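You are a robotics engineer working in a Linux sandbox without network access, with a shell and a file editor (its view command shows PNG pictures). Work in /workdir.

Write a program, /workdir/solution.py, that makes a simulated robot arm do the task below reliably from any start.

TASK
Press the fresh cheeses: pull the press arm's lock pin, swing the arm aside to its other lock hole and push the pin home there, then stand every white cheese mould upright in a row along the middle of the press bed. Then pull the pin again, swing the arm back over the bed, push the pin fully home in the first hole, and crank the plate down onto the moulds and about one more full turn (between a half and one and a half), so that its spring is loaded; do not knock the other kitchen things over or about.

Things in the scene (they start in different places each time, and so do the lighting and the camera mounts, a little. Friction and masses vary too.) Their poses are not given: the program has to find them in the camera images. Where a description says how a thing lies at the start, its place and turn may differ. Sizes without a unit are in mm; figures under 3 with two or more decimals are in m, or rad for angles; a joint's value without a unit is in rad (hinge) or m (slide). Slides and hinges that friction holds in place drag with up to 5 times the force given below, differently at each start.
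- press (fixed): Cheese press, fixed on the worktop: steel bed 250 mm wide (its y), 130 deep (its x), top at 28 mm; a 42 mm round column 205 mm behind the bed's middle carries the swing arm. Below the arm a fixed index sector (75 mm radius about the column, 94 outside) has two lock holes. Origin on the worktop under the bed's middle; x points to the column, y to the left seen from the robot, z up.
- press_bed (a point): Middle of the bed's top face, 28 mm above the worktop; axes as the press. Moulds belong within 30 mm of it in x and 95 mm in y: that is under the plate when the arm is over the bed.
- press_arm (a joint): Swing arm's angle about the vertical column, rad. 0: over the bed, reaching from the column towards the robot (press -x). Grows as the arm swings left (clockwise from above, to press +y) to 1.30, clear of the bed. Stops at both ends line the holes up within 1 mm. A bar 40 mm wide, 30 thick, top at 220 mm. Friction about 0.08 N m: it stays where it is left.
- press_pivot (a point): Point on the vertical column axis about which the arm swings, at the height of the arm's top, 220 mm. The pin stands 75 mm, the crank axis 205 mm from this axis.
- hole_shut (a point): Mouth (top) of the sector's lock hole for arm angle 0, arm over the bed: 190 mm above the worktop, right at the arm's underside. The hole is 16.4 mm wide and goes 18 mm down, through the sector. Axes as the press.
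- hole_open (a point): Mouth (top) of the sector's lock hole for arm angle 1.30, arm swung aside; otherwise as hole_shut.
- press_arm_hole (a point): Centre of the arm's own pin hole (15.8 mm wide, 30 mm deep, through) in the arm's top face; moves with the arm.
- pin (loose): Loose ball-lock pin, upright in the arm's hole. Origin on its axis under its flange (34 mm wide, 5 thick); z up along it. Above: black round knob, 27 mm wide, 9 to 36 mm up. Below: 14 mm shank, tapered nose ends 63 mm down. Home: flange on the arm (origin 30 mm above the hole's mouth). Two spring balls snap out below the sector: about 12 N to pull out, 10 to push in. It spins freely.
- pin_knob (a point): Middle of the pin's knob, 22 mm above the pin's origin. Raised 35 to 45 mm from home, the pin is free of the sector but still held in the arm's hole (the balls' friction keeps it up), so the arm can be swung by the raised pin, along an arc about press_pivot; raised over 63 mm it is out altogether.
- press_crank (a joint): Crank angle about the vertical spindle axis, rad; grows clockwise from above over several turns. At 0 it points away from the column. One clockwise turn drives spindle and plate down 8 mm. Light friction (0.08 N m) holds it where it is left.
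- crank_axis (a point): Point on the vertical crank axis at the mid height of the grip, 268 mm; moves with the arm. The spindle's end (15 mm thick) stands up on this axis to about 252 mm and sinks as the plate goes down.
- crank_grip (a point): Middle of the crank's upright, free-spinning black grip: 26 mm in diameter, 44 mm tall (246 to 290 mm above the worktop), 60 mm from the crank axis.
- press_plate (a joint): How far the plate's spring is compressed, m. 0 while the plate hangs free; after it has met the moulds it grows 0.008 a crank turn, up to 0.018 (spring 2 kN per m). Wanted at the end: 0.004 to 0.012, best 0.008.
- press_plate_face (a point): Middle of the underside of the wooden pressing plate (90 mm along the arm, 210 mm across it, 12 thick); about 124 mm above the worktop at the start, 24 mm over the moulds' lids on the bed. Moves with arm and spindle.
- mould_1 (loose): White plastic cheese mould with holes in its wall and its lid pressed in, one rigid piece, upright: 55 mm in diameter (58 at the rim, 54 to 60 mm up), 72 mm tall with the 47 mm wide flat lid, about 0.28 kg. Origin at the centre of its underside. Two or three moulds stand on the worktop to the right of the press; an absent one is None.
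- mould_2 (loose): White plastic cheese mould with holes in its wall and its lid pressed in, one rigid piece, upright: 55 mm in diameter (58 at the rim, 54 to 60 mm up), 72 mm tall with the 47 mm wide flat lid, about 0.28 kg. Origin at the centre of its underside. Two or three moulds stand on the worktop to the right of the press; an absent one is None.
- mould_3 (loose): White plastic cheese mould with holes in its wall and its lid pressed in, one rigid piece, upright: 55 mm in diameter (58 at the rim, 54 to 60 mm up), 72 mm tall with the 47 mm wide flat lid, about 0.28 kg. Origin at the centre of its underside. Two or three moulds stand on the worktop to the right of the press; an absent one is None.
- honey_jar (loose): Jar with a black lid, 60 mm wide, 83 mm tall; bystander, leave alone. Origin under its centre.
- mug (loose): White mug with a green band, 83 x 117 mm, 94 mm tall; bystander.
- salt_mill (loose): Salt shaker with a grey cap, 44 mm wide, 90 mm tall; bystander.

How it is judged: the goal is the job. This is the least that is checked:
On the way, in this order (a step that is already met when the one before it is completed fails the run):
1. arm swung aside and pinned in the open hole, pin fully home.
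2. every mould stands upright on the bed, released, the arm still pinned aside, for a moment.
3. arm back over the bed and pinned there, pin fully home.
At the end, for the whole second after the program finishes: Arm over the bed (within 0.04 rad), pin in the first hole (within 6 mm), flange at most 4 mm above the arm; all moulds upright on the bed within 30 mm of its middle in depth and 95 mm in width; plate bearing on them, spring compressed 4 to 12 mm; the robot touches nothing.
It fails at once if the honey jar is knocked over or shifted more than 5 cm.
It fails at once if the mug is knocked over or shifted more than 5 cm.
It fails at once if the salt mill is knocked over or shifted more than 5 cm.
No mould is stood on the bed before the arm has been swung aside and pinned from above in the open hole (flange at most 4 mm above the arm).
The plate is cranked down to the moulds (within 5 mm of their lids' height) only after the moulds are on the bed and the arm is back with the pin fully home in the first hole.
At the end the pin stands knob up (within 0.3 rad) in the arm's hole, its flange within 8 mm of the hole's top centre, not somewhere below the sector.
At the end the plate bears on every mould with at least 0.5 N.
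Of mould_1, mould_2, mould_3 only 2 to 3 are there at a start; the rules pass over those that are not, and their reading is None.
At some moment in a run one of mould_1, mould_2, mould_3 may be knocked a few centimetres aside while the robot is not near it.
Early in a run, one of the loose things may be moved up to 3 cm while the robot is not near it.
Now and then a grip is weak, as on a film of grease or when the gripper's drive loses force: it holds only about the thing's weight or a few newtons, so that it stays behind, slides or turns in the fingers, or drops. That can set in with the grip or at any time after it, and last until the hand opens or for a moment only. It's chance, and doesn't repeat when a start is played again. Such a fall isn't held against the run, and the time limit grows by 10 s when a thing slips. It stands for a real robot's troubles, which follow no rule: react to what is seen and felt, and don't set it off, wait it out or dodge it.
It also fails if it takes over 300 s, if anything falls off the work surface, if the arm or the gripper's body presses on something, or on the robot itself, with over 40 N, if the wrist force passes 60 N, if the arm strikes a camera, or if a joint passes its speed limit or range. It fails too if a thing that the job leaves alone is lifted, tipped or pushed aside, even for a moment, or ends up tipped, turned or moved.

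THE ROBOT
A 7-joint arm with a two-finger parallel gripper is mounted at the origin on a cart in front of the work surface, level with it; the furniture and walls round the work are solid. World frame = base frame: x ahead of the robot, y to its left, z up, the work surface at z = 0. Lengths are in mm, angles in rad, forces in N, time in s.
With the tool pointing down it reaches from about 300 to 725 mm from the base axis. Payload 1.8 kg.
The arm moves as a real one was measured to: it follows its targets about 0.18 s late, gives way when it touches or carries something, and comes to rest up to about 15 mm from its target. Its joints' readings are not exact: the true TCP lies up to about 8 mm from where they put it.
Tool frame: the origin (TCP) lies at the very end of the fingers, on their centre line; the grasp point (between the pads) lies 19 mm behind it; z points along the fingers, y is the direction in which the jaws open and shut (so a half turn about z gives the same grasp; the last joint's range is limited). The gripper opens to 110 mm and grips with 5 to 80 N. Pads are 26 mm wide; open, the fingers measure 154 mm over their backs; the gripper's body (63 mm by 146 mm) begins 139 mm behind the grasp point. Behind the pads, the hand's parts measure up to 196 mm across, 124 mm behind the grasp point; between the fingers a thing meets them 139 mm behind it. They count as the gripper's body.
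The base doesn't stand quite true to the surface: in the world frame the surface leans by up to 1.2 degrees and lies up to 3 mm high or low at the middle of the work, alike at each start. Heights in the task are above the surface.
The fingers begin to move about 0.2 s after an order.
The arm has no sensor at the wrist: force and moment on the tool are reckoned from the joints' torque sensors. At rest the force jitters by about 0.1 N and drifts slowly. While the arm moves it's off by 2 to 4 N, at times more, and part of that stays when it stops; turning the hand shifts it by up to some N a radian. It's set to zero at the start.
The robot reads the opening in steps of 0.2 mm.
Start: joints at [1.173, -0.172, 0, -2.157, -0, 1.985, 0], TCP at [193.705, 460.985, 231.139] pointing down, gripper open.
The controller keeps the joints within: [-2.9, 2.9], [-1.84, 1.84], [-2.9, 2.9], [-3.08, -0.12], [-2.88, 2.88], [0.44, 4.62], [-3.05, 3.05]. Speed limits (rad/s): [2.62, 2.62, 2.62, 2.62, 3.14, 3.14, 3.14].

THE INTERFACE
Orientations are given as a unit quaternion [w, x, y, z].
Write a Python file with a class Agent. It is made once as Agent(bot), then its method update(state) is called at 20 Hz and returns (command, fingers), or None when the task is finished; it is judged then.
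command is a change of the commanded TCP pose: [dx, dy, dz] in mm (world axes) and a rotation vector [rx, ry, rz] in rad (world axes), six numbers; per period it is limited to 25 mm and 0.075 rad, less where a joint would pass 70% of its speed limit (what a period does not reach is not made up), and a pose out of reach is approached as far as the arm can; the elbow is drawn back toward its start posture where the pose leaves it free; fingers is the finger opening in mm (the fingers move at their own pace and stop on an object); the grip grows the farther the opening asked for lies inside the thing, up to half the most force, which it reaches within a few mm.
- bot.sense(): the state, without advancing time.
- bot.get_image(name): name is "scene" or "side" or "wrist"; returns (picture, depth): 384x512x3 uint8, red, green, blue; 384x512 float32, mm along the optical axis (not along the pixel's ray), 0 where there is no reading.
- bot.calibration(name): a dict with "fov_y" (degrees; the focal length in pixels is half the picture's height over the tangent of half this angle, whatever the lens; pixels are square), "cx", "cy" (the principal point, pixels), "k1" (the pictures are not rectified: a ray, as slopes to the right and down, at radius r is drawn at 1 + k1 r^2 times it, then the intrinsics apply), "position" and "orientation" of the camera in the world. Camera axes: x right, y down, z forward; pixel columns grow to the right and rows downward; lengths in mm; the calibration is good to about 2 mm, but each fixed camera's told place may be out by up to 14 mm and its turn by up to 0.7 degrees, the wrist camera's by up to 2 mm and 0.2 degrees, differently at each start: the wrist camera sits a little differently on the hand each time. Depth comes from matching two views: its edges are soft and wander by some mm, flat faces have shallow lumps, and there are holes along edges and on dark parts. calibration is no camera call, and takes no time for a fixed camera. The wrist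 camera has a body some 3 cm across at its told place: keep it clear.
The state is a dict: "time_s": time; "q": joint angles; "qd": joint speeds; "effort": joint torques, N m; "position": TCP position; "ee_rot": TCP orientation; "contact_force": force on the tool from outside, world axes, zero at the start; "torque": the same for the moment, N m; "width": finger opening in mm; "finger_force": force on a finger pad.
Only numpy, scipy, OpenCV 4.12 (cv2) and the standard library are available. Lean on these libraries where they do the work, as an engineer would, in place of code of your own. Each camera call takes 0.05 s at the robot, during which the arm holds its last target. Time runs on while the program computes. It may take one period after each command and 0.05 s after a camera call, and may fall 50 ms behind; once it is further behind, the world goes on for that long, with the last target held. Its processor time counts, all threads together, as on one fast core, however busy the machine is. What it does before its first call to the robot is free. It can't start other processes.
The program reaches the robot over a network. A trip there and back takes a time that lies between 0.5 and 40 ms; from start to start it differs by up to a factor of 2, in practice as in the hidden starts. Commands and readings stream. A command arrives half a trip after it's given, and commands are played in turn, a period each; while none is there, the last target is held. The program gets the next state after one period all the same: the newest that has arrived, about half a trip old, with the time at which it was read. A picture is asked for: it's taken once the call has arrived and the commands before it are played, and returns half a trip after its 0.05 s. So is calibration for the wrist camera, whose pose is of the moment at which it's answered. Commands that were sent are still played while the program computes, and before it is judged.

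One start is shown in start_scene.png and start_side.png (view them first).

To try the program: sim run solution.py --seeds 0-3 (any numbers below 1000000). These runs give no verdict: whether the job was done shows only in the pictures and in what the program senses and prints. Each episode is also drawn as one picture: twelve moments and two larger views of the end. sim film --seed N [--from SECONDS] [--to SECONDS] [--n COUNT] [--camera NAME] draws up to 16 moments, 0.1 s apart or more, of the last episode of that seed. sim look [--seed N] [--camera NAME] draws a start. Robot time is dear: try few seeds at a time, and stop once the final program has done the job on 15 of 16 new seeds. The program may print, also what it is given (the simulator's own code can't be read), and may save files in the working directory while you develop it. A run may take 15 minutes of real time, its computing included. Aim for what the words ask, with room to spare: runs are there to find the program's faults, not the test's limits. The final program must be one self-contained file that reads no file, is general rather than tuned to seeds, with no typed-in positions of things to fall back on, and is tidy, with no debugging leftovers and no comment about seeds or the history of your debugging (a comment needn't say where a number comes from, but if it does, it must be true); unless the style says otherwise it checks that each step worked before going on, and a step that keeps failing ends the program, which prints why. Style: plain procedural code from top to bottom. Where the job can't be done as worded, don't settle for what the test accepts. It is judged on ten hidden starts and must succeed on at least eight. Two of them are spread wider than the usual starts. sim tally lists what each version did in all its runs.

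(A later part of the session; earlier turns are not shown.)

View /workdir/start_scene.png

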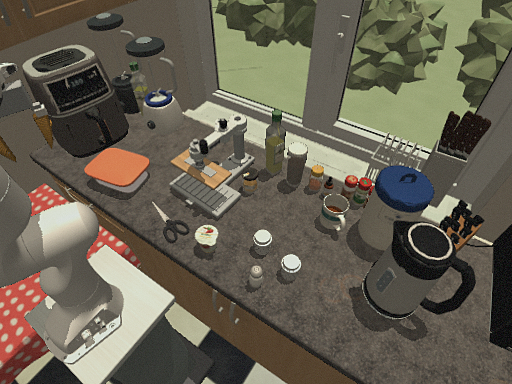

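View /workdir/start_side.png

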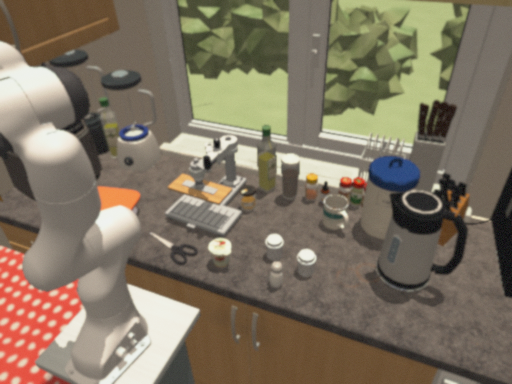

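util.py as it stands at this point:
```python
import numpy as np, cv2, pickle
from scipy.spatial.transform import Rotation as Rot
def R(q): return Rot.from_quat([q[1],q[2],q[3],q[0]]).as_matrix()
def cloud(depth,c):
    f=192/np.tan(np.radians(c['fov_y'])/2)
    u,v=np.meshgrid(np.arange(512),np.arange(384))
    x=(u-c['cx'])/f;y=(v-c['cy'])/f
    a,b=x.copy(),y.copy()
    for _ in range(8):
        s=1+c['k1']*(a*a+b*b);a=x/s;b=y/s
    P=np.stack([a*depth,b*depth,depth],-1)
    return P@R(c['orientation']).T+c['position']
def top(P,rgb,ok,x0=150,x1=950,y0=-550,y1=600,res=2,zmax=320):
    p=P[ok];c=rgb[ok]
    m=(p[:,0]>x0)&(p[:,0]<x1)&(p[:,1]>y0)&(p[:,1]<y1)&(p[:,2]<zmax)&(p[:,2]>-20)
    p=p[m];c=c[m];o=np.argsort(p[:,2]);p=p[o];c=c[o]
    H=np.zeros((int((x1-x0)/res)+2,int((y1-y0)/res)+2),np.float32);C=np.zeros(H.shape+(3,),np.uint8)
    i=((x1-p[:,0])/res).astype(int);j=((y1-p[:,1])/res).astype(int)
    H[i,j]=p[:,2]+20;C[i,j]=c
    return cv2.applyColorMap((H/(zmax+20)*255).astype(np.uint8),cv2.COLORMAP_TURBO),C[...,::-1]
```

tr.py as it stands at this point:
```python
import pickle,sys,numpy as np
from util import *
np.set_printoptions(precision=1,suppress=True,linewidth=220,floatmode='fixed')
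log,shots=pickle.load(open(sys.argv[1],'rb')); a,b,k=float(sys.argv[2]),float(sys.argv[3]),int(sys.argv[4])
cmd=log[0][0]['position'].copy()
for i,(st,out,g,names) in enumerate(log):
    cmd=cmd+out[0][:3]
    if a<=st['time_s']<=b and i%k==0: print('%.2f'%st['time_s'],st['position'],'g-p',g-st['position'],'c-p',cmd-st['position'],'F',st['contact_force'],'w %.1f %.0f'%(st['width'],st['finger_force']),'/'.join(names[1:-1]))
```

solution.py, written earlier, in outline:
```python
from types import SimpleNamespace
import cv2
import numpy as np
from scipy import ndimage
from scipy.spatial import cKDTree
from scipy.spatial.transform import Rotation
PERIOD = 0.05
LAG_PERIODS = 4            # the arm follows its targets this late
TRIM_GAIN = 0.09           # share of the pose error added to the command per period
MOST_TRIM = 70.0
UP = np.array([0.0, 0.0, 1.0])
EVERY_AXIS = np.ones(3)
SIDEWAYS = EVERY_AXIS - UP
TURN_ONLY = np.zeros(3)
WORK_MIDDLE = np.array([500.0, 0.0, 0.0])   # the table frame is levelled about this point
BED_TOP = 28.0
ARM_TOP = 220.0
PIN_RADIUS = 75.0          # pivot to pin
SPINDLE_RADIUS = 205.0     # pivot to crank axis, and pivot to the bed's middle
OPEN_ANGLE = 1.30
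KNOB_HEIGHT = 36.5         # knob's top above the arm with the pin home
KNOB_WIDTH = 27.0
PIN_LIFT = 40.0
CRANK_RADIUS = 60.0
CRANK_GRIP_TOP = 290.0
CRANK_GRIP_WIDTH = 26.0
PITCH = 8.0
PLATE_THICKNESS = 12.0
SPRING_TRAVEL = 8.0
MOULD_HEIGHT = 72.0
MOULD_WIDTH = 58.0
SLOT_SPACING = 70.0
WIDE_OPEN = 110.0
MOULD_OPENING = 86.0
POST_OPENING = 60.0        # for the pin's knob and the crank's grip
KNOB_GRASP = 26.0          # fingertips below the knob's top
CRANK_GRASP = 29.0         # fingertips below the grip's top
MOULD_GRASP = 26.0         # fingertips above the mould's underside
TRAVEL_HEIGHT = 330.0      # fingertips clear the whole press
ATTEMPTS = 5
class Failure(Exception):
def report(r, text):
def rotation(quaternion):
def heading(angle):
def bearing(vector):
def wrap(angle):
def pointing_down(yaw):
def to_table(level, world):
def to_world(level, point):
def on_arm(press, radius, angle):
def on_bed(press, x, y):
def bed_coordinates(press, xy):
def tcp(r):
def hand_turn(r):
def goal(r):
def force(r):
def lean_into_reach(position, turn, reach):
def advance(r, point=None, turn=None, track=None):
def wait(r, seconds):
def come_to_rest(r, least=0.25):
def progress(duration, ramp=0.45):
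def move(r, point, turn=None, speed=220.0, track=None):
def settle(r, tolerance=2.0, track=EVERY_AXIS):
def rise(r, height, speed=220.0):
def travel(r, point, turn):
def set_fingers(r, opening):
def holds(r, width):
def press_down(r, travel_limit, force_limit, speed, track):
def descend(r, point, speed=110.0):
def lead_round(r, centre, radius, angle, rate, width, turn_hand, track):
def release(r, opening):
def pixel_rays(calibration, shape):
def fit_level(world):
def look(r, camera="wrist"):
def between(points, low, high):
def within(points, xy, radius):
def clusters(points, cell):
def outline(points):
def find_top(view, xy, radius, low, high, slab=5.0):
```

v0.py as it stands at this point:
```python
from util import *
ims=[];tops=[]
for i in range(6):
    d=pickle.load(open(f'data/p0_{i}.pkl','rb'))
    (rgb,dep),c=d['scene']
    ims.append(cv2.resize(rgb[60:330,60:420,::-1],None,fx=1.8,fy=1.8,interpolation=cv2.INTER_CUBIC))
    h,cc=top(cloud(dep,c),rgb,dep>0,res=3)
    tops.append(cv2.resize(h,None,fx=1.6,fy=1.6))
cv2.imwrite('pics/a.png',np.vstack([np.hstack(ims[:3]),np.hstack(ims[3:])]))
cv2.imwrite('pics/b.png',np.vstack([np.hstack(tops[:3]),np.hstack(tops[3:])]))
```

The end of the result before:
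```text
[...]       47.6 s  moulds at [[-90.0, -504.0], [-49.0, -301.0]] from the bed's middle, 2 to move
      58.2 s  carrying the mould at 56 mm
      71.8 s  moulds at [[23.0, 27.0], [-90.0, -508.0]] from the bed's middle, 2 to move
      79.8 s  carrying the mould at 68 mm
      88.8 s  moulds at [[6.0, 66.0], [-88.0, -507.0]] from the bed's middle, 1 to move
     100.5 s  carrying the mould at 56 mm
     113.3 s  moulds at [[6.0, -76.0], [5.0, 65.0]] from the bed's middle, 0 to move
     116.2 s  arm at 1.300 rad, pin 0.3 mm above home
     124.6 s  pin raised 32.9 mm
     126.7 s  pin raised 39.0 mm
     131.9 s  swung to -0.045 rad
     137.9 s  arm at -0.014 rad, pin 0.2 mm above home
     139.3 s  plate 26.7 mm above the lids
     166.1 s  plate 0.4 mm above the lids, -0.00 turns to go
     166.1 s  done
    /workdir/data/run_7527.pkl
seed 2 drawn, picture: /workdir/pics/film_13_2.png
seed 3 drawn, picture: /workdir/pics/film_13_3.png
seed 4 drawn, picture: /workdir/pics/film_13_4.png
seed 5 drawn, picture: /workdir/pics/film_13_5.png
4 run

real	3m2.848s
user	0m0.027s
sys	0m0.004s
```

```bash
cd /workdir; cat > sh.py <<'E'
from util import *
import sys
log,shots=pickle.load(open(sys.argv[1],'rb')); a,b=float(sys.argv[2]),float(sys.argv[3]); cams=sys.argv[4].split(',') if len(sys.argv)>4 else ['wrist']
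ims=[]
for n,im,c,st in shots:
    if n in cams and a<st['time_s']<b:
        i=im[0][...,::-1].copy(); cv2.putText(i,'%.1f'%st['time_s'],(5,375),0,0.8,(0,255,255),2); ims.append(i)
while len(ims)%3: ims.append(ims[0]*0)
cv2.imwrite(sys.argv[5] if len(sys.argv)>5 else 'pics/a.png',np.vstack([np.hstack(ims[i:i+3]) for i in range(0,len(ims),3)]))
E
python3 sh.py data/run_7527.pkl 30 75 wrist,scene; python3 sh.py data/run_4792.pkl 30 50 wrist,scene pics/b.png; python3 tr.py data/run_7527.pkl 57 70 5; python3 tr.py data/run_4792.pkl 36 41 4; python3 tr.py data/run_7000.pkl 84 92 4
```

View /workdir/pics/a.png

View /workdir/pics/b.png

```text
57.08 [ 451.7 -239.1   25.3] g-p [-2.6  1.0  1.3] c-p [-0.5  1.5  6.4] F [ 2.6 -3.2  0.4] w 86.0 0 pick_mould/descend/settle
57.33 [ 452.1 -239.3   26.1] g-p [-3.1  1.2  0.5] c-p [-3.1  2.6  6.1] F [ 2.5 -2.9 -0.2] w 86.0 0 pick_mould/descend/settle
57.58 [ 451.0 -238.8   26.3] g-p [-2.0  0.7  0.3] c-p [-3.4  2.6  6.2] F [ 2.3 -2.5  0.7] w 86.0 0 pick_mould/descend/settle
57.83 [ 450.1 -238.2   26.7] g-p [-1.0  0.1 -0.1] c-p [-2.5  2.0  5.7] F [ 3.1 -3.2  0.2] w 86.0 0 pick_mould/set_fingers/wait
58.08 [ 450.0 -238.1   26.8] g-p [-1.0 -0.0 -0.2] c-p [-2.4  1.9  5.7] F [ 2.9 -3.3  0.3] w 63.1 0 pick_mould/set_fingers/wait
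58.33 [ 450.0 -238.1   26.8] g-p [-1.0  0.0  2.1] c-p [-2.8  1.9  7.9] F [ 3.7 -3.3 -0.0] w 52.4 40 place_mould/move
58.58 [ 448.3 -237.1   27.5] g-p [ 0.1 -0.6 27.1] c-p [-1.9  1.2 33.5] F [ 3.5 -2.8 -3.1] w 52.4 40 place_mould/move
58.83 [ 445.6 -235.2   48.0] g-p [ 2.2 -2.2 32.3] c-p [ 1.3 -1.3 43.7] F [ 0.8 -4.3 -1.3] w 52.4 40 place_mould/move
59.08 [ 447.6 -235.7   83.1] g-p [ 0.3 -0.9 -0.5] c-p [-0.1 -0.9 13.6] F [ 1.4 -3.4 -1.4] w 52.4 40 place_mould/move
59.33 [ 447.3 -233.9   90.6] g-p [ 4.8 16.9 -8.2] c-p [ 4.6 16.1  2.7] F [ 2.4 -4.4 -2.0] w 52.4 40 place_mould/move
59.58 [ 453.4 -218.6   89.9] g-p [ 6.1 35.2 -7.7] c-p [ 6.3 36.3 -0.4] F [ 2.9 -4.8 -0.1] w 52.4 40 place_mould/move
59.83 [ 462.4 -181.2   84.8] g-p [ 4.5 31.5 -3.0] c-p [ 4.2 35.9  2.2] F [ 1.3 -4.3 -1.9] w 52.4 40 place_mould/move
60.08 [ 469.3 -141.2   79.8] g-p [ 4.9 25.3  1.7] c-p [ 4.1 29.8  7.0] F [ 2.3 -2.9 -3.3] w 52.4 40 place_mould/move
60.33 [ 476.4 -106.6   79.2] g-p [ 5.2 24.4  2.0] c-p [ 4.0 27.8  8.4] F [-0.4 -5.9 -2.3] w 52.4 40 place_mould/move
60.58 [482.8 -73.0  80.7] g-p [ 4.2 15.6  0.3] c-p [ 3.0 17.8  7.3] F [ 1.9 -4.8 -2.5] w 52.4 40 place_mould/move
60.83 [486.7 -50.3  81.2] g-p [ 0.9 -4.2 -0.2] c-p [-0.1 -3.8  6.7] F [ 3.2 -4.3 -1.9] w 52.4 40 place_mould/move
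61.08 [487.5 -48.9  81.4] g-p [ 4.4 14.0 -0.6] c-p [ 3.6 11.9  6.3] F [ 1.3 -5.0 -1.5] w 52.4 40 place_mould/move
61.33 [489.4 -33.8  81.6] g-p [ 9.8 32.5 -1.0] c-p [10.0 31.2  5.5] F [ 1.9 -5.0 -1.9] w 52.4 40 place_mould/move
61.58 [491.6   1.7  81.9] g-p [15.0 30.7 -1.7] c-p [18.3 31.7  4.3] F [ 1.4 -5.1 -1.0] w 52.4 40 place_mould/move
61.83 [499.0  37.4  83.8] g-p [15.0 28.8 -3.9] c-p [22.8 30.8  0.8] F [ 1.7 -5.6 -1.4] w 52.4 40 place_mould/move
62.08 [512.4  70.9  82.3] g-p [ 8.9 29.0 -2.7] c-p [19.2 31.9  0.6] F [ 1.8 -5.0 -4.1] w 52.4 40 place_mould/move
62.33 [522.4 104.7  79.4] g-p [ 4.3 19.9  0.0] c-p [15.1 23.7  2.9] F [ 2.0 -4.4 -0.9] w 52.4 40 place_mould/move
62.58 [528.4 130.3  78.2] g-p [-1.1 -3.4  0.6] c-p [ 9.4 -0.1  3.9] F [ 1.4 -2.8  0.2] w 52.4 40 place_mould/move
62.83 [529.8 132.7  77.2] g-p [-2.4 -6.0 -6.2] c-p [ 7.2 -5.6 -2.4] F [ 3.4 -5.0 -1.1] w 52.4 40 place_mould/move
63.08 [528.6 127.5  72.1] g-p [-1.2 -0.8 -2.7] c-p [ 7.8 -1.4  0.8] F [ 2.7 -5.3 -0.4] w 52.4 40 place_mould/come_to_rest/wait
63.33 [527.6 126.4  69.4] g-p [-0.1  0.3  0.0] c-p [ 8.9 -0.3  3.5] F [ 2.1 -3.7 -1.2] w 52.4 40 place_mould/come_to_rest
63.58 [527.5 126.3  69.2] g-p [-0.0  0.4  0.2] c-p [ 8.9 -0.2  3.7] F [ 2.1 -3.5 -0.5] w 52.4 40 place_mould/come_to_rest
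63.83 [527.5 125.7  69.1] g-p [-0.1  0.9  0.3] c-p [8.9 0.3 3.9] F [ 1.5 -3.9 -1.2] w 52.4 40 place_mould/come_to_rest
64.08 [527.6 125.3  68.9] g-p [-0.1  1.4  0.4] c-p [8.8 0.8 4.0] F [ 1.6 -3.6 -1.3] w 52.4 40 place_mould/come_to_rest
64.40 [527.6 124.9  68.8] g-p [-0.2  1.7  0.3] c-p [8.7 1.4 4.0] F [ 1.3 -3.4 -1.1] w 52.4 40 place_mould/move
64.65 [528.3 124.6  68.9] g-p [-1.2  0.1 -4.6] c-p [ 7.6  0.7 -0.8] F [ 1.5 -2.2 -0.5] w 52.4 40 place_mould/move
64.90 [531.4 123.9  67.6] g-p [-4.4  0.4 -4.7] c-p [ 3.0  1.4 -2.3] F [ 3.2 -2.5 -0.5] w 52.4 40 place_mould/settle
65.15 [531.9 123.2  63.9] g-p [-4.9  1.0 -1.1] c-p [0.3 2.4 0.3] F [ 4.4 -2.5  0.5] w 52.4 40 place_mould/settle
65.40 [530.6 123.1  61.5] g-p [-3.6  1.1  1.3] c-p [-0.3  3.0  2.9] F [ 5.2 -2.9 -0.4] w 52.4 40 place_mould/settle
65.65 [529.9 122.9  60.2] g-p [-2.9  1.3  2.6] c-p [-1.0  3.7  5.2] F [ 3.6 -3.2 -0.9] w 52.4 40 place_mould/settle
65.90 [529.6 123.3  59.7] g-p [-2.6  1.0  3.1] c-p [-1.9  3.9  7.0] F [ 3.3 -3.0 -0.5] w 52.4 40 place_mould/settle
66.15 [529.3 124.0  59.6] g-p [-2.3  0.2  3.2] c-p [-2.7  3.4  8.6] F [ 2.6 -3.2  0.8] w 52.4 40 place_mould/settle
66.40 [528.9 124.3  60.2] g-p [-1.9 -0.1  2.6] c-p [-3.3  3.0  9.3] F [ 3.3 -3.1 -1.3] w 52.4 40 place_mould/settle
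66.65 [528.3 124.3  61.6] g-p [-1.3 -0.1  1.2] c-p [-2.6  3.0  7.9] F [ 2.8 -4.0 -2.0] w 52.4 40 place_mould/settle/come_to_rest
66.90 [528.0 124.2  61.9] g-p [-0.9 -0.0  0.9] c-p [-2.3  3.1  7.6] F [ 3.1 -2.7 -2.7] w 52.4 40 place_mould/settle/come_to_rest
67.15 [527.8 124.2  61.8] g-p [-0.8  0.0 -0.2] c-p [-2.2  3.2  6.5] F [ 3.0 -3.1 -2.6] w 52.4 40 place_mould/press_down
67.40 [527.5 124.1  61.0] g-p [-0.2  0.1 -5.7] c-p [-2.0  3.3  1.0] F [ 3.4 -3.3 -2.4] w 52.4 40 place_mould/press_down
67.65 [525.5 123.6  57.6] g-p [ 1.9  0.5 -8.5] c-p [ 0.5  3.9 -1.8] F [ 3.0 -3.2 -0.8] w 52.4 40 place_mould/press_down
67.90 [525.5 123.5  56.2] g-p [  2.1   0.6 -13.4] c-p [ 1.8  4.3 -6.7] F [ 2.1 -3.3  2.4] w 52.4 40 place_mould/press_down
68.15 [526.2 123.6  56.1] g-p [  1.4   0.5 -13.6] c-p [ 1.8  4.4 -6.9] F [ 1.2 -4.1  4.5] w 52.4 40 place_mould/move
68.40 [526.3 123.6  56.0] g-p [ 1.1  0.5 -6.1] c-p [2.1 4.7 0.6] F [ 1.2 -4.3  4.6] w 52.4 40 place_mould/move
68.65 [526.3 123.6  56.1] g-p [ 1.1  0.5 -5.9] c-p [2.3 4.7 0.8] F [ 1.1 -4.3  4.2] w 52.4 40 set_fingers/wait
68.90 [526.2 123.8  56.0] g-p [ 1.2  0.4 -5.9] c-p [2.3 4.6 0.8] F [ 2.4 -3.8  1.7] w 84.5 0 set_fingers/wait
69.15 [526.2 124.0  56.0] g-p [ 1.2  0.2 -5.7] c-p [2.3 4.4 1.0] F [ 1.8 -3.3  0.6] w 86.0 0 rise/move
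69.40 [526.2 123.9  56.0] g-p [ 0.5  0.3 16.9] c-p [ 1.5  4.2 23.1] F [ 2.1 -3.0  0.1] w 86.0 0 rise/move
69.65 [528.1 123.8  71.1] g-p [-3.1  0.7 54.9] c-p [-2.3  3.7 59.8] F [ 2.6 -2.2 -2.8] w 86.0 0 rise/move
69.90 [529.5 123.0 125.7] g-p [-6.2  1.7 54.5] c-p [-5.6  4.0 58.1] F [ 3.1 -4.8  1.4] w 86.0 0 rise/move
36.08 [ 610.1 -160.2  240.9] g-p [-3.0 -0.6  2.3] c-p [-3.0 -0.6  2.3] F [-0.5 -2.4 -2.7] w 86.0 0 pick_mould/move
36.27 [ 609.8 -161.5  241.2] g-p [-2.6  0.6 -1.6] c-p [-2.6  0.6 -1.6] F [-2.1 -2.0 -2.4] w 86.0 0 pick_mould/move
36.48 [ 609.6 -161.7  239.8] g-p [ -1.6   0.4 -29.7] c-p [ -1.6   0.4 -29.7] F [-2.2 -1.3 -1.3] w 86.0 0 pick_mould/move
36.67 [ 609.3 -161.4  221.3] g-p [ -0.1  -0.5 -54.8] c-p [ -0.1  -0.5 -54.8] F [-1.1 -2.1  0.3] w 86.0 0 pick_mould/move
36.88 [ 609.1 -161.7  179.0] g-p [  1.2  -0.7 -52.7] c-p [  1.2  -0.7 -52.7] F [-1.2 -3.7 -0.7] w 86.0 0 pick_mould/move
37.08 [ 609.2 -162.4  133.0] g-p [  1.6  -0.2 -20.9] c-p [  1.6  -0.2 -20.9] F [-0.4 -1.3 -2.2] w 86.0 0 pick_mould/move
37.27 [ 608.9 -162.7  109.4] g-p [1.9 0.0 2.4] c-p [1.9 0.0 2.4] F [-1.7 -2.7 -1.2] w 86.0 0 pick_mould/come_to_rest/wait
37.48 [ 609.9 -162.8  108.7] g-p [0.9 0.2 3.1] c-p [0.9 0.2 3.1] F [-0.3 -2.9 -0.7] w 86.0 0 set_fingers/wait
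37.75 [ 610.2 -162.7  108.7] g-p [0.6 0.0 3.1] c-p [0.6 0.0 3.1] F [-0.5 -2.8 -1.2] w 86.0 0 set_fingers/wait
37.95 [ 610.2 -162.5  108.7] g-p [ 0.6 -0.2  3.1] c-p [ 0.6 -0.2  3.1] F [-0.9 -2.3 -1.3] w 86.0 0 set_fingers/wait
38.15 [ 610.2 -162.3  108.7] g-p [ 0.3 -0.2 10.8] c-p [ 0.3 -0.2 10.8] F [-0.9 -2.7 -1.1] w 86.0 0 rise/move
38.35 [ 611.5 -162.4  112.3] g-p [-1.9  0.3 42.0] c-p [-1.9  0.3 42.0] F [ 0.5 -2.9 -4.4] w 86.0 0 rise/move
38.55 [ 611.4 -161.7  137.1] g-p [-3.1  0.1 59.7] c-p [-3.1  0.1 59.7] F [-0.1 -3.8 -4.8] w 86.0 0 rise/move
38.75 [ 609.9 -160.3  183.6] g-p [-2.8 -0.7 55.7] c-p [-2.8 -0.7 55.7] F [-1.3 -2.8 -4.0] w 86.0 0 rise/move
38.95 [ 607.1 -158.9  229.8] g-p [-1.3 -1.6 51.9] c-p [-1.3 -1.6 51.9] F [-1.4  0.6 -1.7] w 86.0 0 rise/move
39.15 [ 604.7 -157.7  271.4] g-p [-0.1 -2.3 49.4] c-p [-0.1 -2.3 49.4] F [-0.4 -2.8 -2.0] w 86.0 0 rise/move
39.35 [ 603.1 -157.0  310.2] g-p [ 1.2 -2.9 24.4] c-p [ 1.2 -2.9 24.4] F [-1.9 -0.4 -2.4] w 86.0 0 rise/move
39.55 [ 602.2 -156.6  331.9] g-p [ 0.2 -0.2  2.8] c-p [ 0.2 -0.2  2.8] F [-1.8 -2.7  0.4] w 86.0 0 survey/travel/move
39.75 [ 601.5 -154.6  333.5] g-p [-14.4  22.3   0.4] c-p [-14.4  22.3   0.4] F [-1.9 -4.0  0.5] w 103.8 0 survey/travel/move
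39.95 [ 599.1 -138.7  332.2] g-p [-34.6  42.7   0.6] c-p [-34.6  42.7   0.6] F [-1.4 -5.3 -1.5] w 109.9 0 survey/travel/move
40.15 [ 580.8 -102.7  332.7] g-p [-39.0  43.2  -1.0] c-p [-39.0  43.2  -1.0] F [-1.5 -3.7 -3.5] w 110.0 0 survey/travel/move
40.35 [556.2 -63.3 335.7] g-p [-37.1  40.3  -5.2] c-p [-37.1  40.3  -5.2] F [-1.2 -4.1 -2.9] w 110.0 0 survey/travel/move
40.55 [531.3 -27.5 335.4] g-p [-33.1  38.0  -5.9] c-p [-33.1  38.0  -5.9] F [-0.8 -3.4 -3.2] w 110.0 0 survey/travel/move
40.75 [508.4   4.6 333.4] g-p [-17.6  17.8  -4.2] c-p [-17.6  17.8  -4.2] F [-2.2 -0.1 -0.9] w 110.0 0 survey/travel/move
40.95 [494.8  20.1 332.2] g-p [-4.1  2.4 -3.1] c-p [-4.1  2.4 -3.1] F [ 0.1 -1.6 -3.2] w 110.0 0 survey/travel/come_to_rest/wait
84.11 [712.2  80.1 237.5] g-p [ 1.8  0.1 -1.0] c-p [-2.9  1.8  0.3] F [ 3.4  5.8 -1.1] w 60.0 0 grasp_post/descend/settle/come_to_rest
84.31 [712.0  80.0 236.6] g-p [ 2.0  0.2 -0.2] c-p [-2.7  1.8  1.2] F [4.6 5.0 0.4] w 60.0 0 grasp_post/set_fingers/wait
84.51 [712.9  80.0 236.7] g-p [ 1.0  0.2 -0.3] c-p [-3.6  1.8  1.0] F [ 3.4  4.7 -0.1] w 23.4 40 grasp_post/set_fingers/wait
84.71 [713.0  79.9 236.6] g-p [1.0 0.3 0.5] c-p [-3.7  1.9  1.8] F [4.6 4.9 1.1] w 23.4 40 raise_pin/move
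84.91 [713.0  79.9 236.6] g-p [0.8 0.3 5.9] c-p [-3.9  2.0  7.2] F [4.8 5.2 0.7] w 23.4 40 raise_pin/move
85.11 [713.1  79.9 237.6] g-p [ 0.4  0.4 12.2] c-p [-4.3  2.1 14.6] F [ 3.6  5.0 -2.5] w 23.4 40 raise_pin/move
85.31 [712.7  79.8 238.4] g-p [ 0.7  0.5 14.0] c-p [-3.9  2.2 19.7] F [ 5.8  5.3 -6.1] w 23.4 40 raise_pin/move
85.51 [712.6  79.8 238.8] g-p [ 0.8  0.6 13.6] c-p [-3.9  2.2 24.6] F [ 7.1  4.8 -8.2] w 23.4 40 raise_pin/settle
85.71 [712.4  79.7 244.0] g-p [1.0 0.6 8.5] c-p [-3.7  2.3 23.5] F [ 6.8  6.1 -6.6] w 23.4 40 raise_pin/settle
85.91 [712.1  79.7 252.4] g-p [1.4 0.6 0.0] c-p [-3.3  2.3 15.5] F [ 5.0  5.0 -7.4] w 23.4 40 raise_pin/settle/come_to_rest
86.11 [711.9  79.7 256.0] g-p [ 1.5  0.7 -3.5] c-p [-3.1  2.3 12.0] F [ 6.3  5.2 -6.2] w 23.4 40 raise_pin/move
86.31 [711.9  79.7 256.1] g-p [ 1.5  0.7 -1.2] c-p [-3.2  2.4 14.3] F [ 6.5  5.1 -6.4] w 23.4 40 raise_pin/move
86.51 [711.8  79.6 256.9] g-p [1.4 0.8 4.8] c-p [-3.3  2.5 20.3] F [ 7.8  5.8 -9.0] w 23.4 40 raise_pin/move
86.71 [711.4  79.6 263.1] g-p [1.4 0.9 6.0] c-p [-3.2  2.6 21.5] F [ 8.1  6.0 -6.7] w 23.4 40 raise_pin/move
86.91 [710.9  79.4 272.7] g-p [1.8 1.1 2.4] c-p [-2.9  2.8 17.9] F [ 6.7  4.3 -5.5] w 23.4 40 raise_pin/move
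87.11 [710.6  79.3 280.9] g-p [ 2.0  1.2 -4.4] c-p [-2.6  2.9 11.2] F [ 6.9  4.4 -5.0] w 23.4 40 raise_pin/move
87.31 [710.7  79.3 284.9] g-p [ 2.0  1.2 -8.4] c-p [-2.7  2.9  7.1] F [ 7.3  5.0 -2.6] w 23.4 40 raise_pin/come_to_rest/wait
87.51 [710.7  79.3 286.3] g-p [ 1.9  1.2 -9.8] c-p [-2.8  2.9  5.7] F [ 5.9  5.4 -2.4] w 23.4 40 raise_pin/come_to_rest
87.71 [710.9  79.3 288.0] g-p [  1.8   1.2 -11.5] c-p [-2.9  2.9  4.0] F [ 6.8  5.4 -0.2] w 23.4 40 raise_pin/come_to_rest
87.91 [710.2  79.5 290.6] g-p [  2.4   1.0 -14.1] c-p [-2.2  2.7 -1.6] F [ 8.7  4.6 -0.3] w 23.4 40 raise_pin/settle
88.11 [710.2  79.5 290.1] g-p [  2.4   1.0 -13.6] c-p [-2.2  2.7 -7.2] F [9.0 5.0 1.3] w 23.4 40 raise_pin/settle
88.31 [710.2  79.5 289.7] g-p [  2.4   1.0 -13.2] c-p [ -2.2   2.7 -12.5] F [9.2 5.5 4.1] w 23.4 40 raise_pin/settle
88.51 [710.4  79.5 289.3] g-p [  2.3   1.0 -12.8] c-p [ -2.4   2.7 -17.8] F [8.2 5.8 6.4] w 23.4 40 raise_pin/settle
88.71 [710.7  79.6 289.0] g-p [  2.0   1.0 -12.5] c-p [ -2.7   2.6 -23.0] F [6.9 5.6 9.0] w 23.4 40 raise_pin/settle
88.91 [711.1  79.7 286.6] g-p [  1.5   0.9 -10.1] c-p [ -3.2   2.6 -24.8] F [6.4 4.2 4.9] w 23.4 40 raise_pin/settle
89.11 [711.8  79.8 274.5] g-p [0.9 0.7 2.0] c-p [ -3.8   2.4 -13.8] F [5.5 4.1 3.6] w 23.4 40 raise_pin/settle/come_to_rest/wait
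89.31 [712.2  79.9 267.5] g-p [0.5 0.6 9.0] c-p [-4.2  2.3 -6.8] F [4.7 3.1 2.6] w 23.4 40 raise_pin/settle/come_to_rest
89.58 [712.2  79.9 265.8] g-p [ 0.4  0.6 10.6] c-p [-4.2  2.3 -5.2] F [5.3 3.8 2.2] w 23.4 40 raise_pin/move
89.78 [712.4  80.0 265.1] g-p [ 0.3  0.6 11.1] c-p [-4.4  2.2 -4.6] F [5.2 3.9 1.6] w 23.4 40 raise_pin/move
89.97 [712.6  80.0 263.3] g-p [ 0.0  0.5 12.9] c-p [-4.6  2.2 -2.8] F [5.3 4.8 1.6] w 23.4 40 raise_pin/come_to_rest/wait
90.17 [712.6  80.0 262.1] g-p [ 0.0  0.5 14.1] c-p [-4.7  2.2  1.1] F [4.9 4.1 0.2] w 23.4 40 raise_pin/settle
90.38 [712.6  80.0 262.1] g-p [ 0.0  0.5 14.1] c-p [-4.7  2.2  7.1] F [ 5.4  4.4 -1.8] w 23.4 40 raise_pin/settle
90.58 [712.7  80.0 262.4] g-p [-0.0  0.5 13.8] c-p [-4.7  2.2 12.9] F [ 5.2  4.4 -4.2] w 23.4 40 raise_pin/settle
90.78 [712.9  80.1 264.8] g-p [-0.2  0.4 11.4] c-p [-4.9  2.1 15.0] F [ 4.7  4.9 -5.3] w 23.4 40 raise_pin/settle
90.97 [712.6  80.1 268.6] g-p [0.0 0.4 7.6] c-p [-4.6  2.1 14.5] F [ 5.6  5.2 -5.1] w 23.4 40 raise_pin/settle
91.17 [712.3  80.2 272.2] g-p [0.4 0.4 4.0] c-p [-4.3  2.1 12.8] F [ 4.0  4.6 -2.6] w 23.4 40 raise_pin/settle
91.38 [712.0  80.2 274.7] g-p [0.7 0.4 1.5] c-p [-4.0  2.0 11.0] F [ 4.9  3.9 -2.4] w 23.4 40 raise_pin/settle/come_to_rest/wait
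91.64 [711.8  80.1 276.3] g-p [-0.1  0.4 -0.8] c-p [-0.1  0.4  8.7] F [ 6.3  3.6 -2.3] w 23.4 40 swing/lead_round
91.84 [711.8  79.6 276.4] g-p [-2.2  0.5 -1.0] c-p [-2.1  0.5  8.3] F [ 6.5  4.4 -2.1] w 23.4 40 swing/lead_round
```

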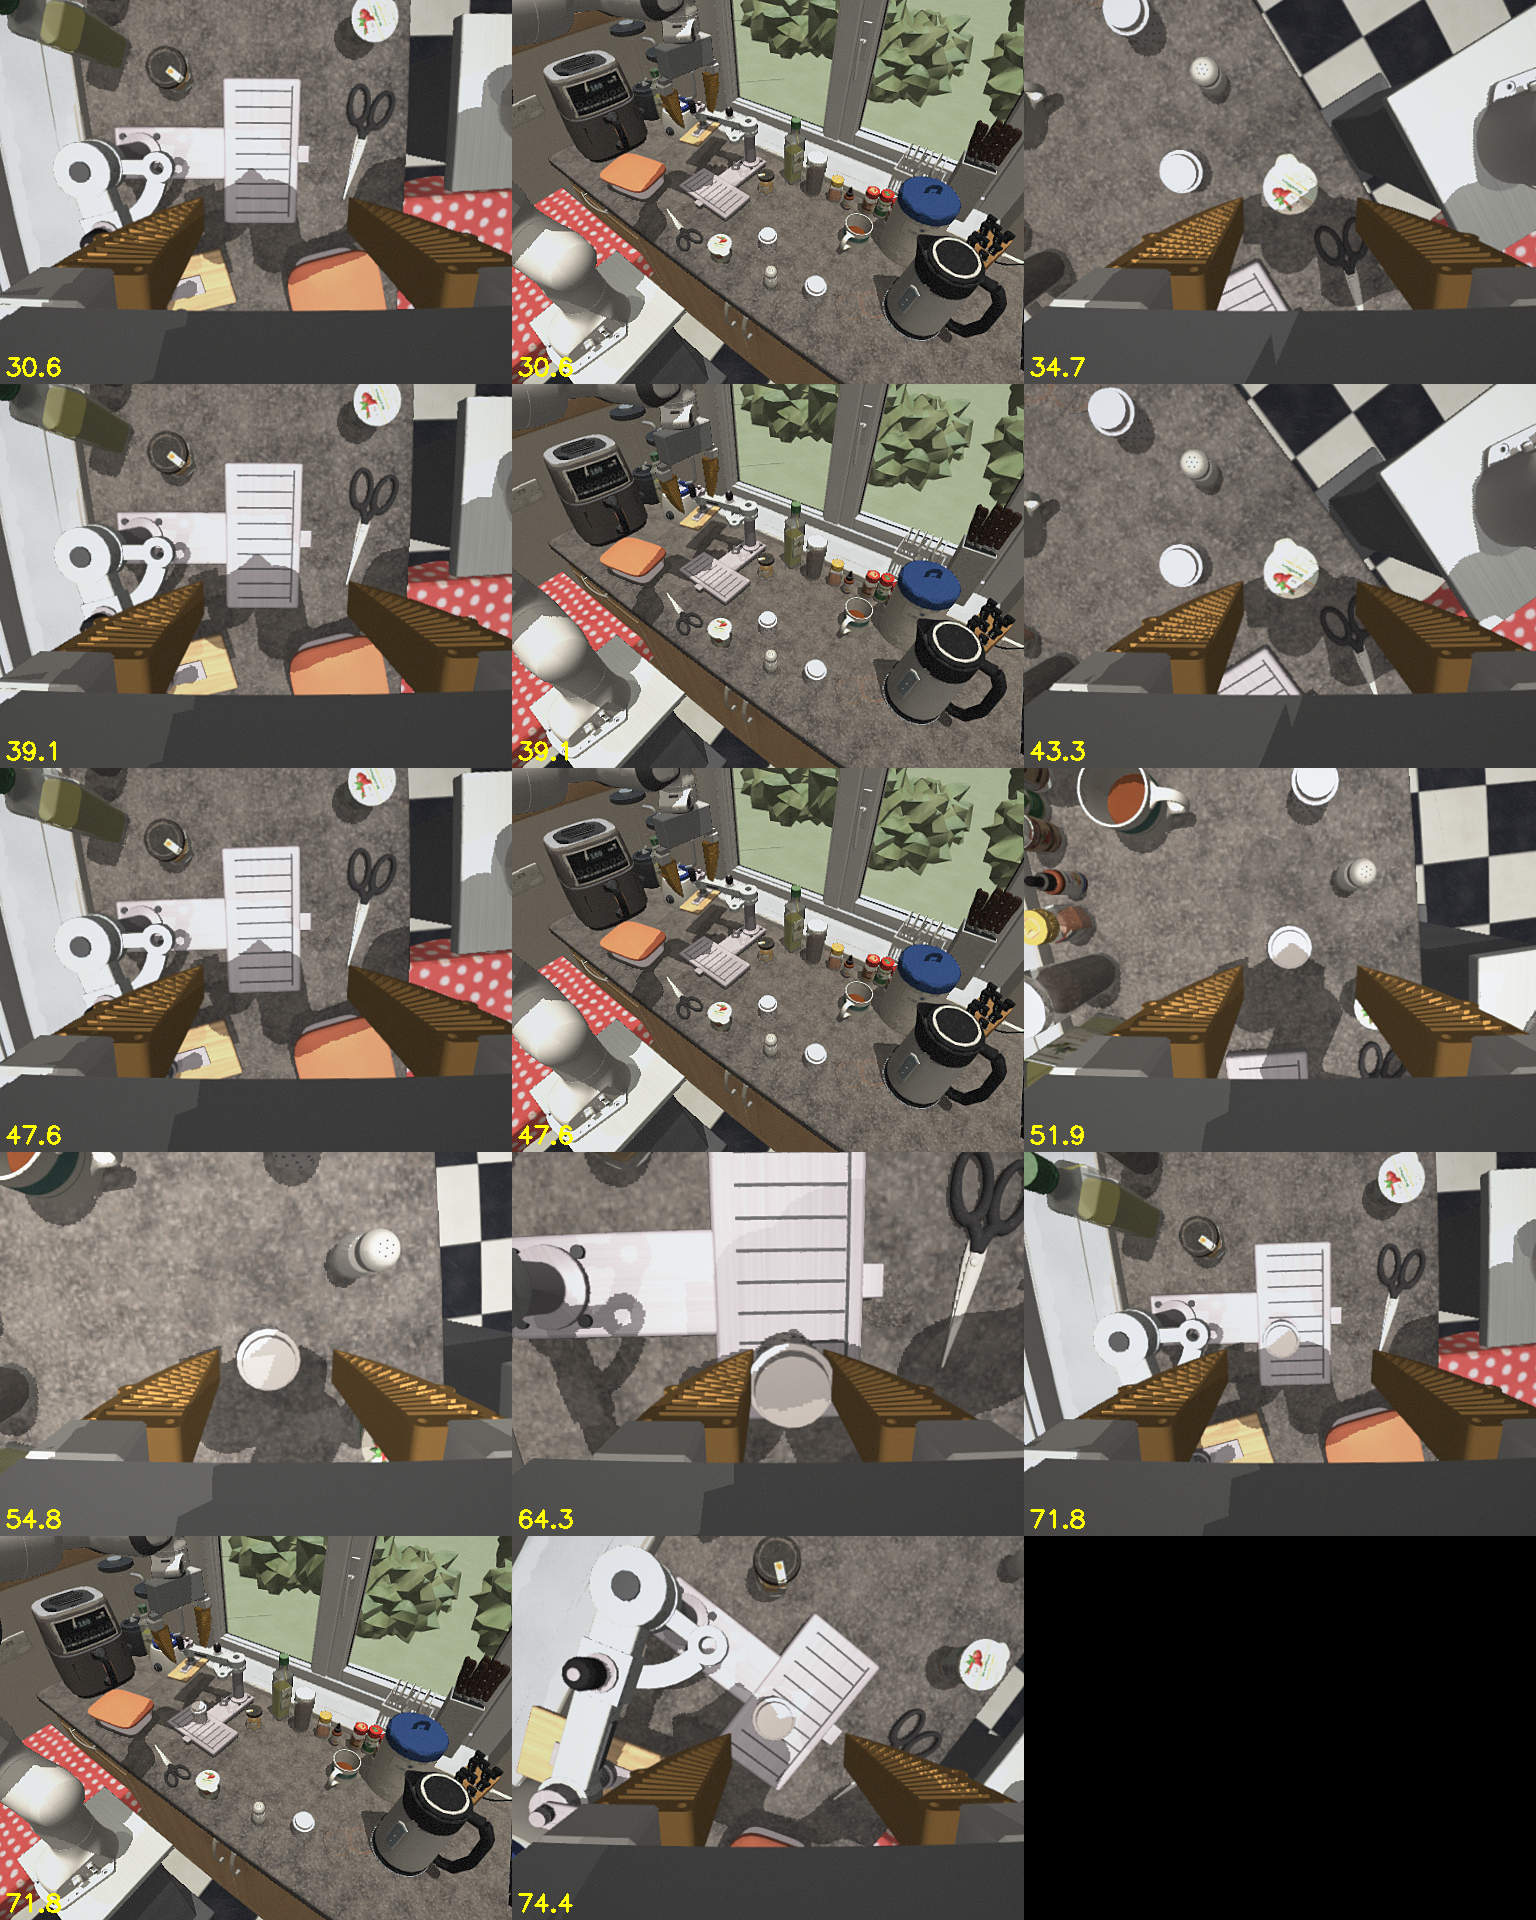

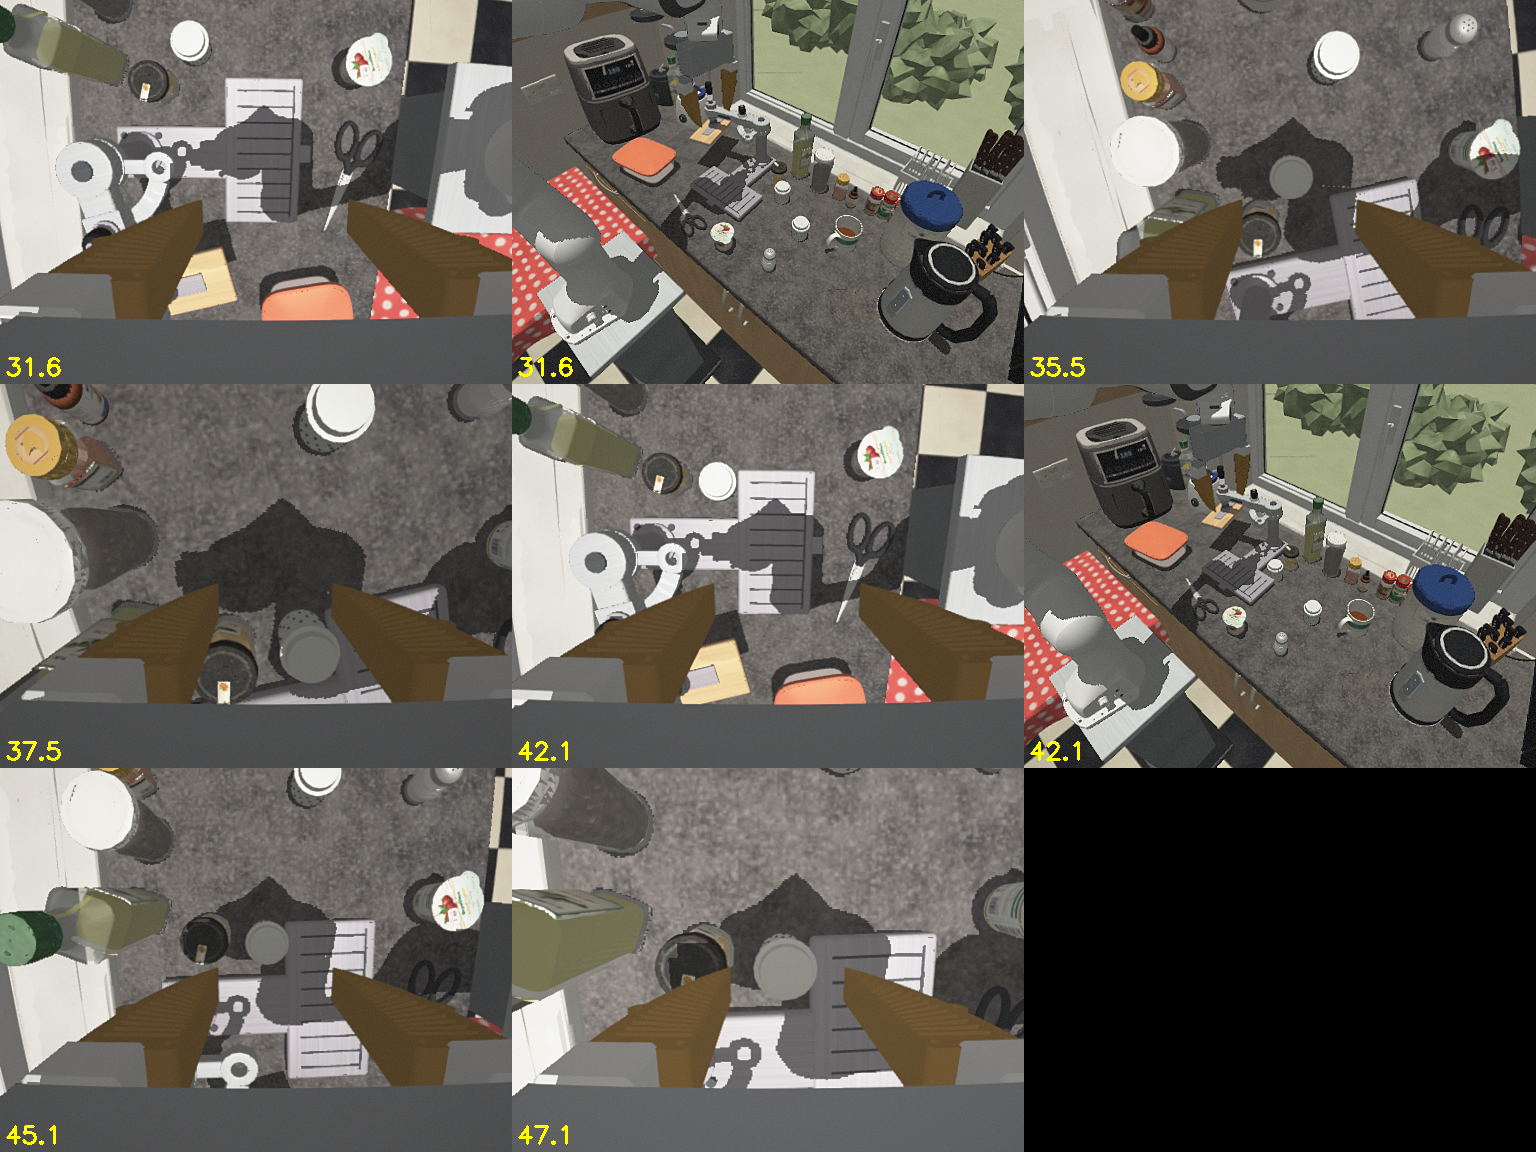

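```bash
cd /workdir; cat > k2.py <<'E'
from util import *
import solution as S, off
from types import SimpleNamespace as NS
np.set_printoptions(precision=1,suppress=True,linewidth=200)
for f,piv,yaw in (('4897',(706.4,-15.1),-.128),('4792',(702.6,11.4),.024),('7000',(731.3,5),-.121),('7527',(729.8,40.7),-.072)):
  log,shots=pickle.load(open(f'data/run_{f}.pkl','rb')); print(f)
  press=NS(pivot=np.array(piv),yaw=yaw)
  for k,(n,im,c,st) in enumerate(shots):
    if n=='wrist' and 28<st['time_s']<30.3:
        r,v=off.mk(n,im,c,st); print(' open pivot shift',S.find_arm(v,press)[0]-piv)
    if n=='wrist' and k+1<len(shots) and shots[k+1][0]=='scene':
        r,v=off.mk(n,im,c,st); b=S.bed_coordinates(press,v.points[:,:2]); m=S.between(v.points,25,31)&(abs(b[:,0])<80)&(abs(b[:,1])<140)
        x=np.percentile(b[m&(b[:,1]<-60),0],[.5,99.5]); y=np.percentile(b[m&(abs(b[:,0])<50),1],[.3,99.7])
        jar=S.find_top(v,S.on_bed(press,150,-150),70,78,88)
        print('  ',round(st['time_s']),'bed',x.mean().round(1),y.mean().round(1),np.diff(x),np.diff(y),'tilt',r.level.turn.as_rotvec()*1000,'jar',None if jar is None else S.bed_coordinates(press,jar[:2]),[S.bed_coordinates(press,q[:2]) for q in S.find_moulds(v,press)])
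n,(rgb,dep),c,st=shots[2]
T=(cloud(dep,c)-st['position'])@R(st['ee_rot']); step=cv2.dilate(dep,np.ones((5,5)))-cv2.erode(dep,np.ones((5,5)))
T=T[(dep>0)&(T[...,2]<10)&(step<12)]
for z in range(0,-150,-10):
    s=T[(T[:,2]<z+5)&(T[:,2]>z-5)]
    if len(s)>10: print(z,np.percentile(abs(s[:,1]),[1,99.5])-st['width']/2)
E
python3 k2.py
```

```text
4897
 open pivot shift [2.  3.7]
   32 bed 0.0 2.5 [122.7] [243.2] tilt [10.7 29.1  0. ] jar [ 148.9 -135.9] []
   54 bed 0.6 2.7 [122.5] [243.4] tilt [10.4 29.2  0. ] jar [ 149.7 -136.8] [array([ 9.8, 68.2])]
   80 bed 0.2 2.3 [122.4] [244.6] tilt [10.2 29.   0. ] jar [ 149.  -137.7] [array([ 5.5, -1.2]), array([ 9.3, 68.7])]
   105 bed 0.6 2.3 [124.3] [245.9] tilt [ 9.9 28.9  0. ] jar [ 149.5 -137.4] [array([  7.2, -68.7]), array([ 4.3, -1.9]), array([10.7, 68.2])]
4792
 open pivot shift [3. 2.]
   32 bed 1.2 0.8 [123.1] [243.8] tilt [ 9.4 31.9  0. ] jar [ 171.7 -111. ] [array([ 115.6, -169.8])]
   42 bed 0.6 0.6 [123.2] [242.4] tilt [ 8.9 31.6  0. ] jar [ 173.8 -111. ] [array([  94.6, -101.7])]
   61 bed 1.2 0.2 [123.4] [243.4] tilt [ 9.5 31.7  0. ] jar [ 186.  -115.2] [array([ 9.6, 67.1])]
   83 bed 1.2 -0.3 [123.7] [245.2] tilt [ 9.  31.6  0. ] jar [ 186.8 -115.7] [array([  8.6, -72.6]), array([ 9.1, 66.5])]
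7000
 open pivot shift [ 2.1 -0.5]
   31 bed 0.9 -0.2 [122.6] [241.5] tilt [ 9.4 31.7  0. ] jar [ 133.5 -114.2] [array([  36.6, -171.7])]
   53 bed -0.1 -0.3 [122.] [243.9] tilt [ 9.5 31.4  0. ] jar [ 134.6 -113.8] [array([ 4.2, 62.7])]
   78 bed 0.9 -0.3 [122.4] [244.2] tilt [ 8.8 31.7  0. ] jar [ 132.7 -114.5] [array([  8.5, -74.6]), array([ 4.5, 63.5])]
7527
 open pivot shift [-1.2  0.5]
   31 bed -1.5 -0.9 [123.9] [243.] tilt [ 9.4 31.4  0. ] jar [ 140.4 -131.1] []
   39 bed -2.0 -1.0 [123.9] [242.5] tilt [ 8.9 31.1  0. ] jar [ 139.5 -130.7] []
   48 bed -1.3 -0.5 [123.3] [242.8] tilt [ 8.8 30.9  0. ] jar [ 138.9 -131.8] []
   72 bed -2.1 -1.3 [122.6] [244.9] tilt [ 9.6 31.   0. ] jar [ 140.3 -130.7] [array([21.7, 27. ])]
   89 bed -1.8 -0.6 [121.9] [243.8] tilt [ 9.7 31.   0. ] jar [ 140.9 -130.8] [array([ 4.3, 66.1])]
   113 bed -1.6 -1.2 [123.7] [245.3] tilt [ 9.2 31.   0. ] jar [ 140.5 -132.2] [array([  5.2, -75.2]), array([ 3.8, 65.4])]
-10 [0.8 4.5]
-20 [ 0.8 12.1]
-30 [ 0.7 15.2]
-40 [-2.1 20. ]
-50 [-1.8 23.5]
-60 [-2.1 25.3]
-70 [-1.9 29.3]
-80 [-1.9 34.8]
-90 [-1.7 35.1]
-100 [-1.7 34.4]
-110 [-2.1 35.5]
-120 [-1.9 33.4]
-130 [ 9.9 36.7]
-140 [10.  37.7]
```

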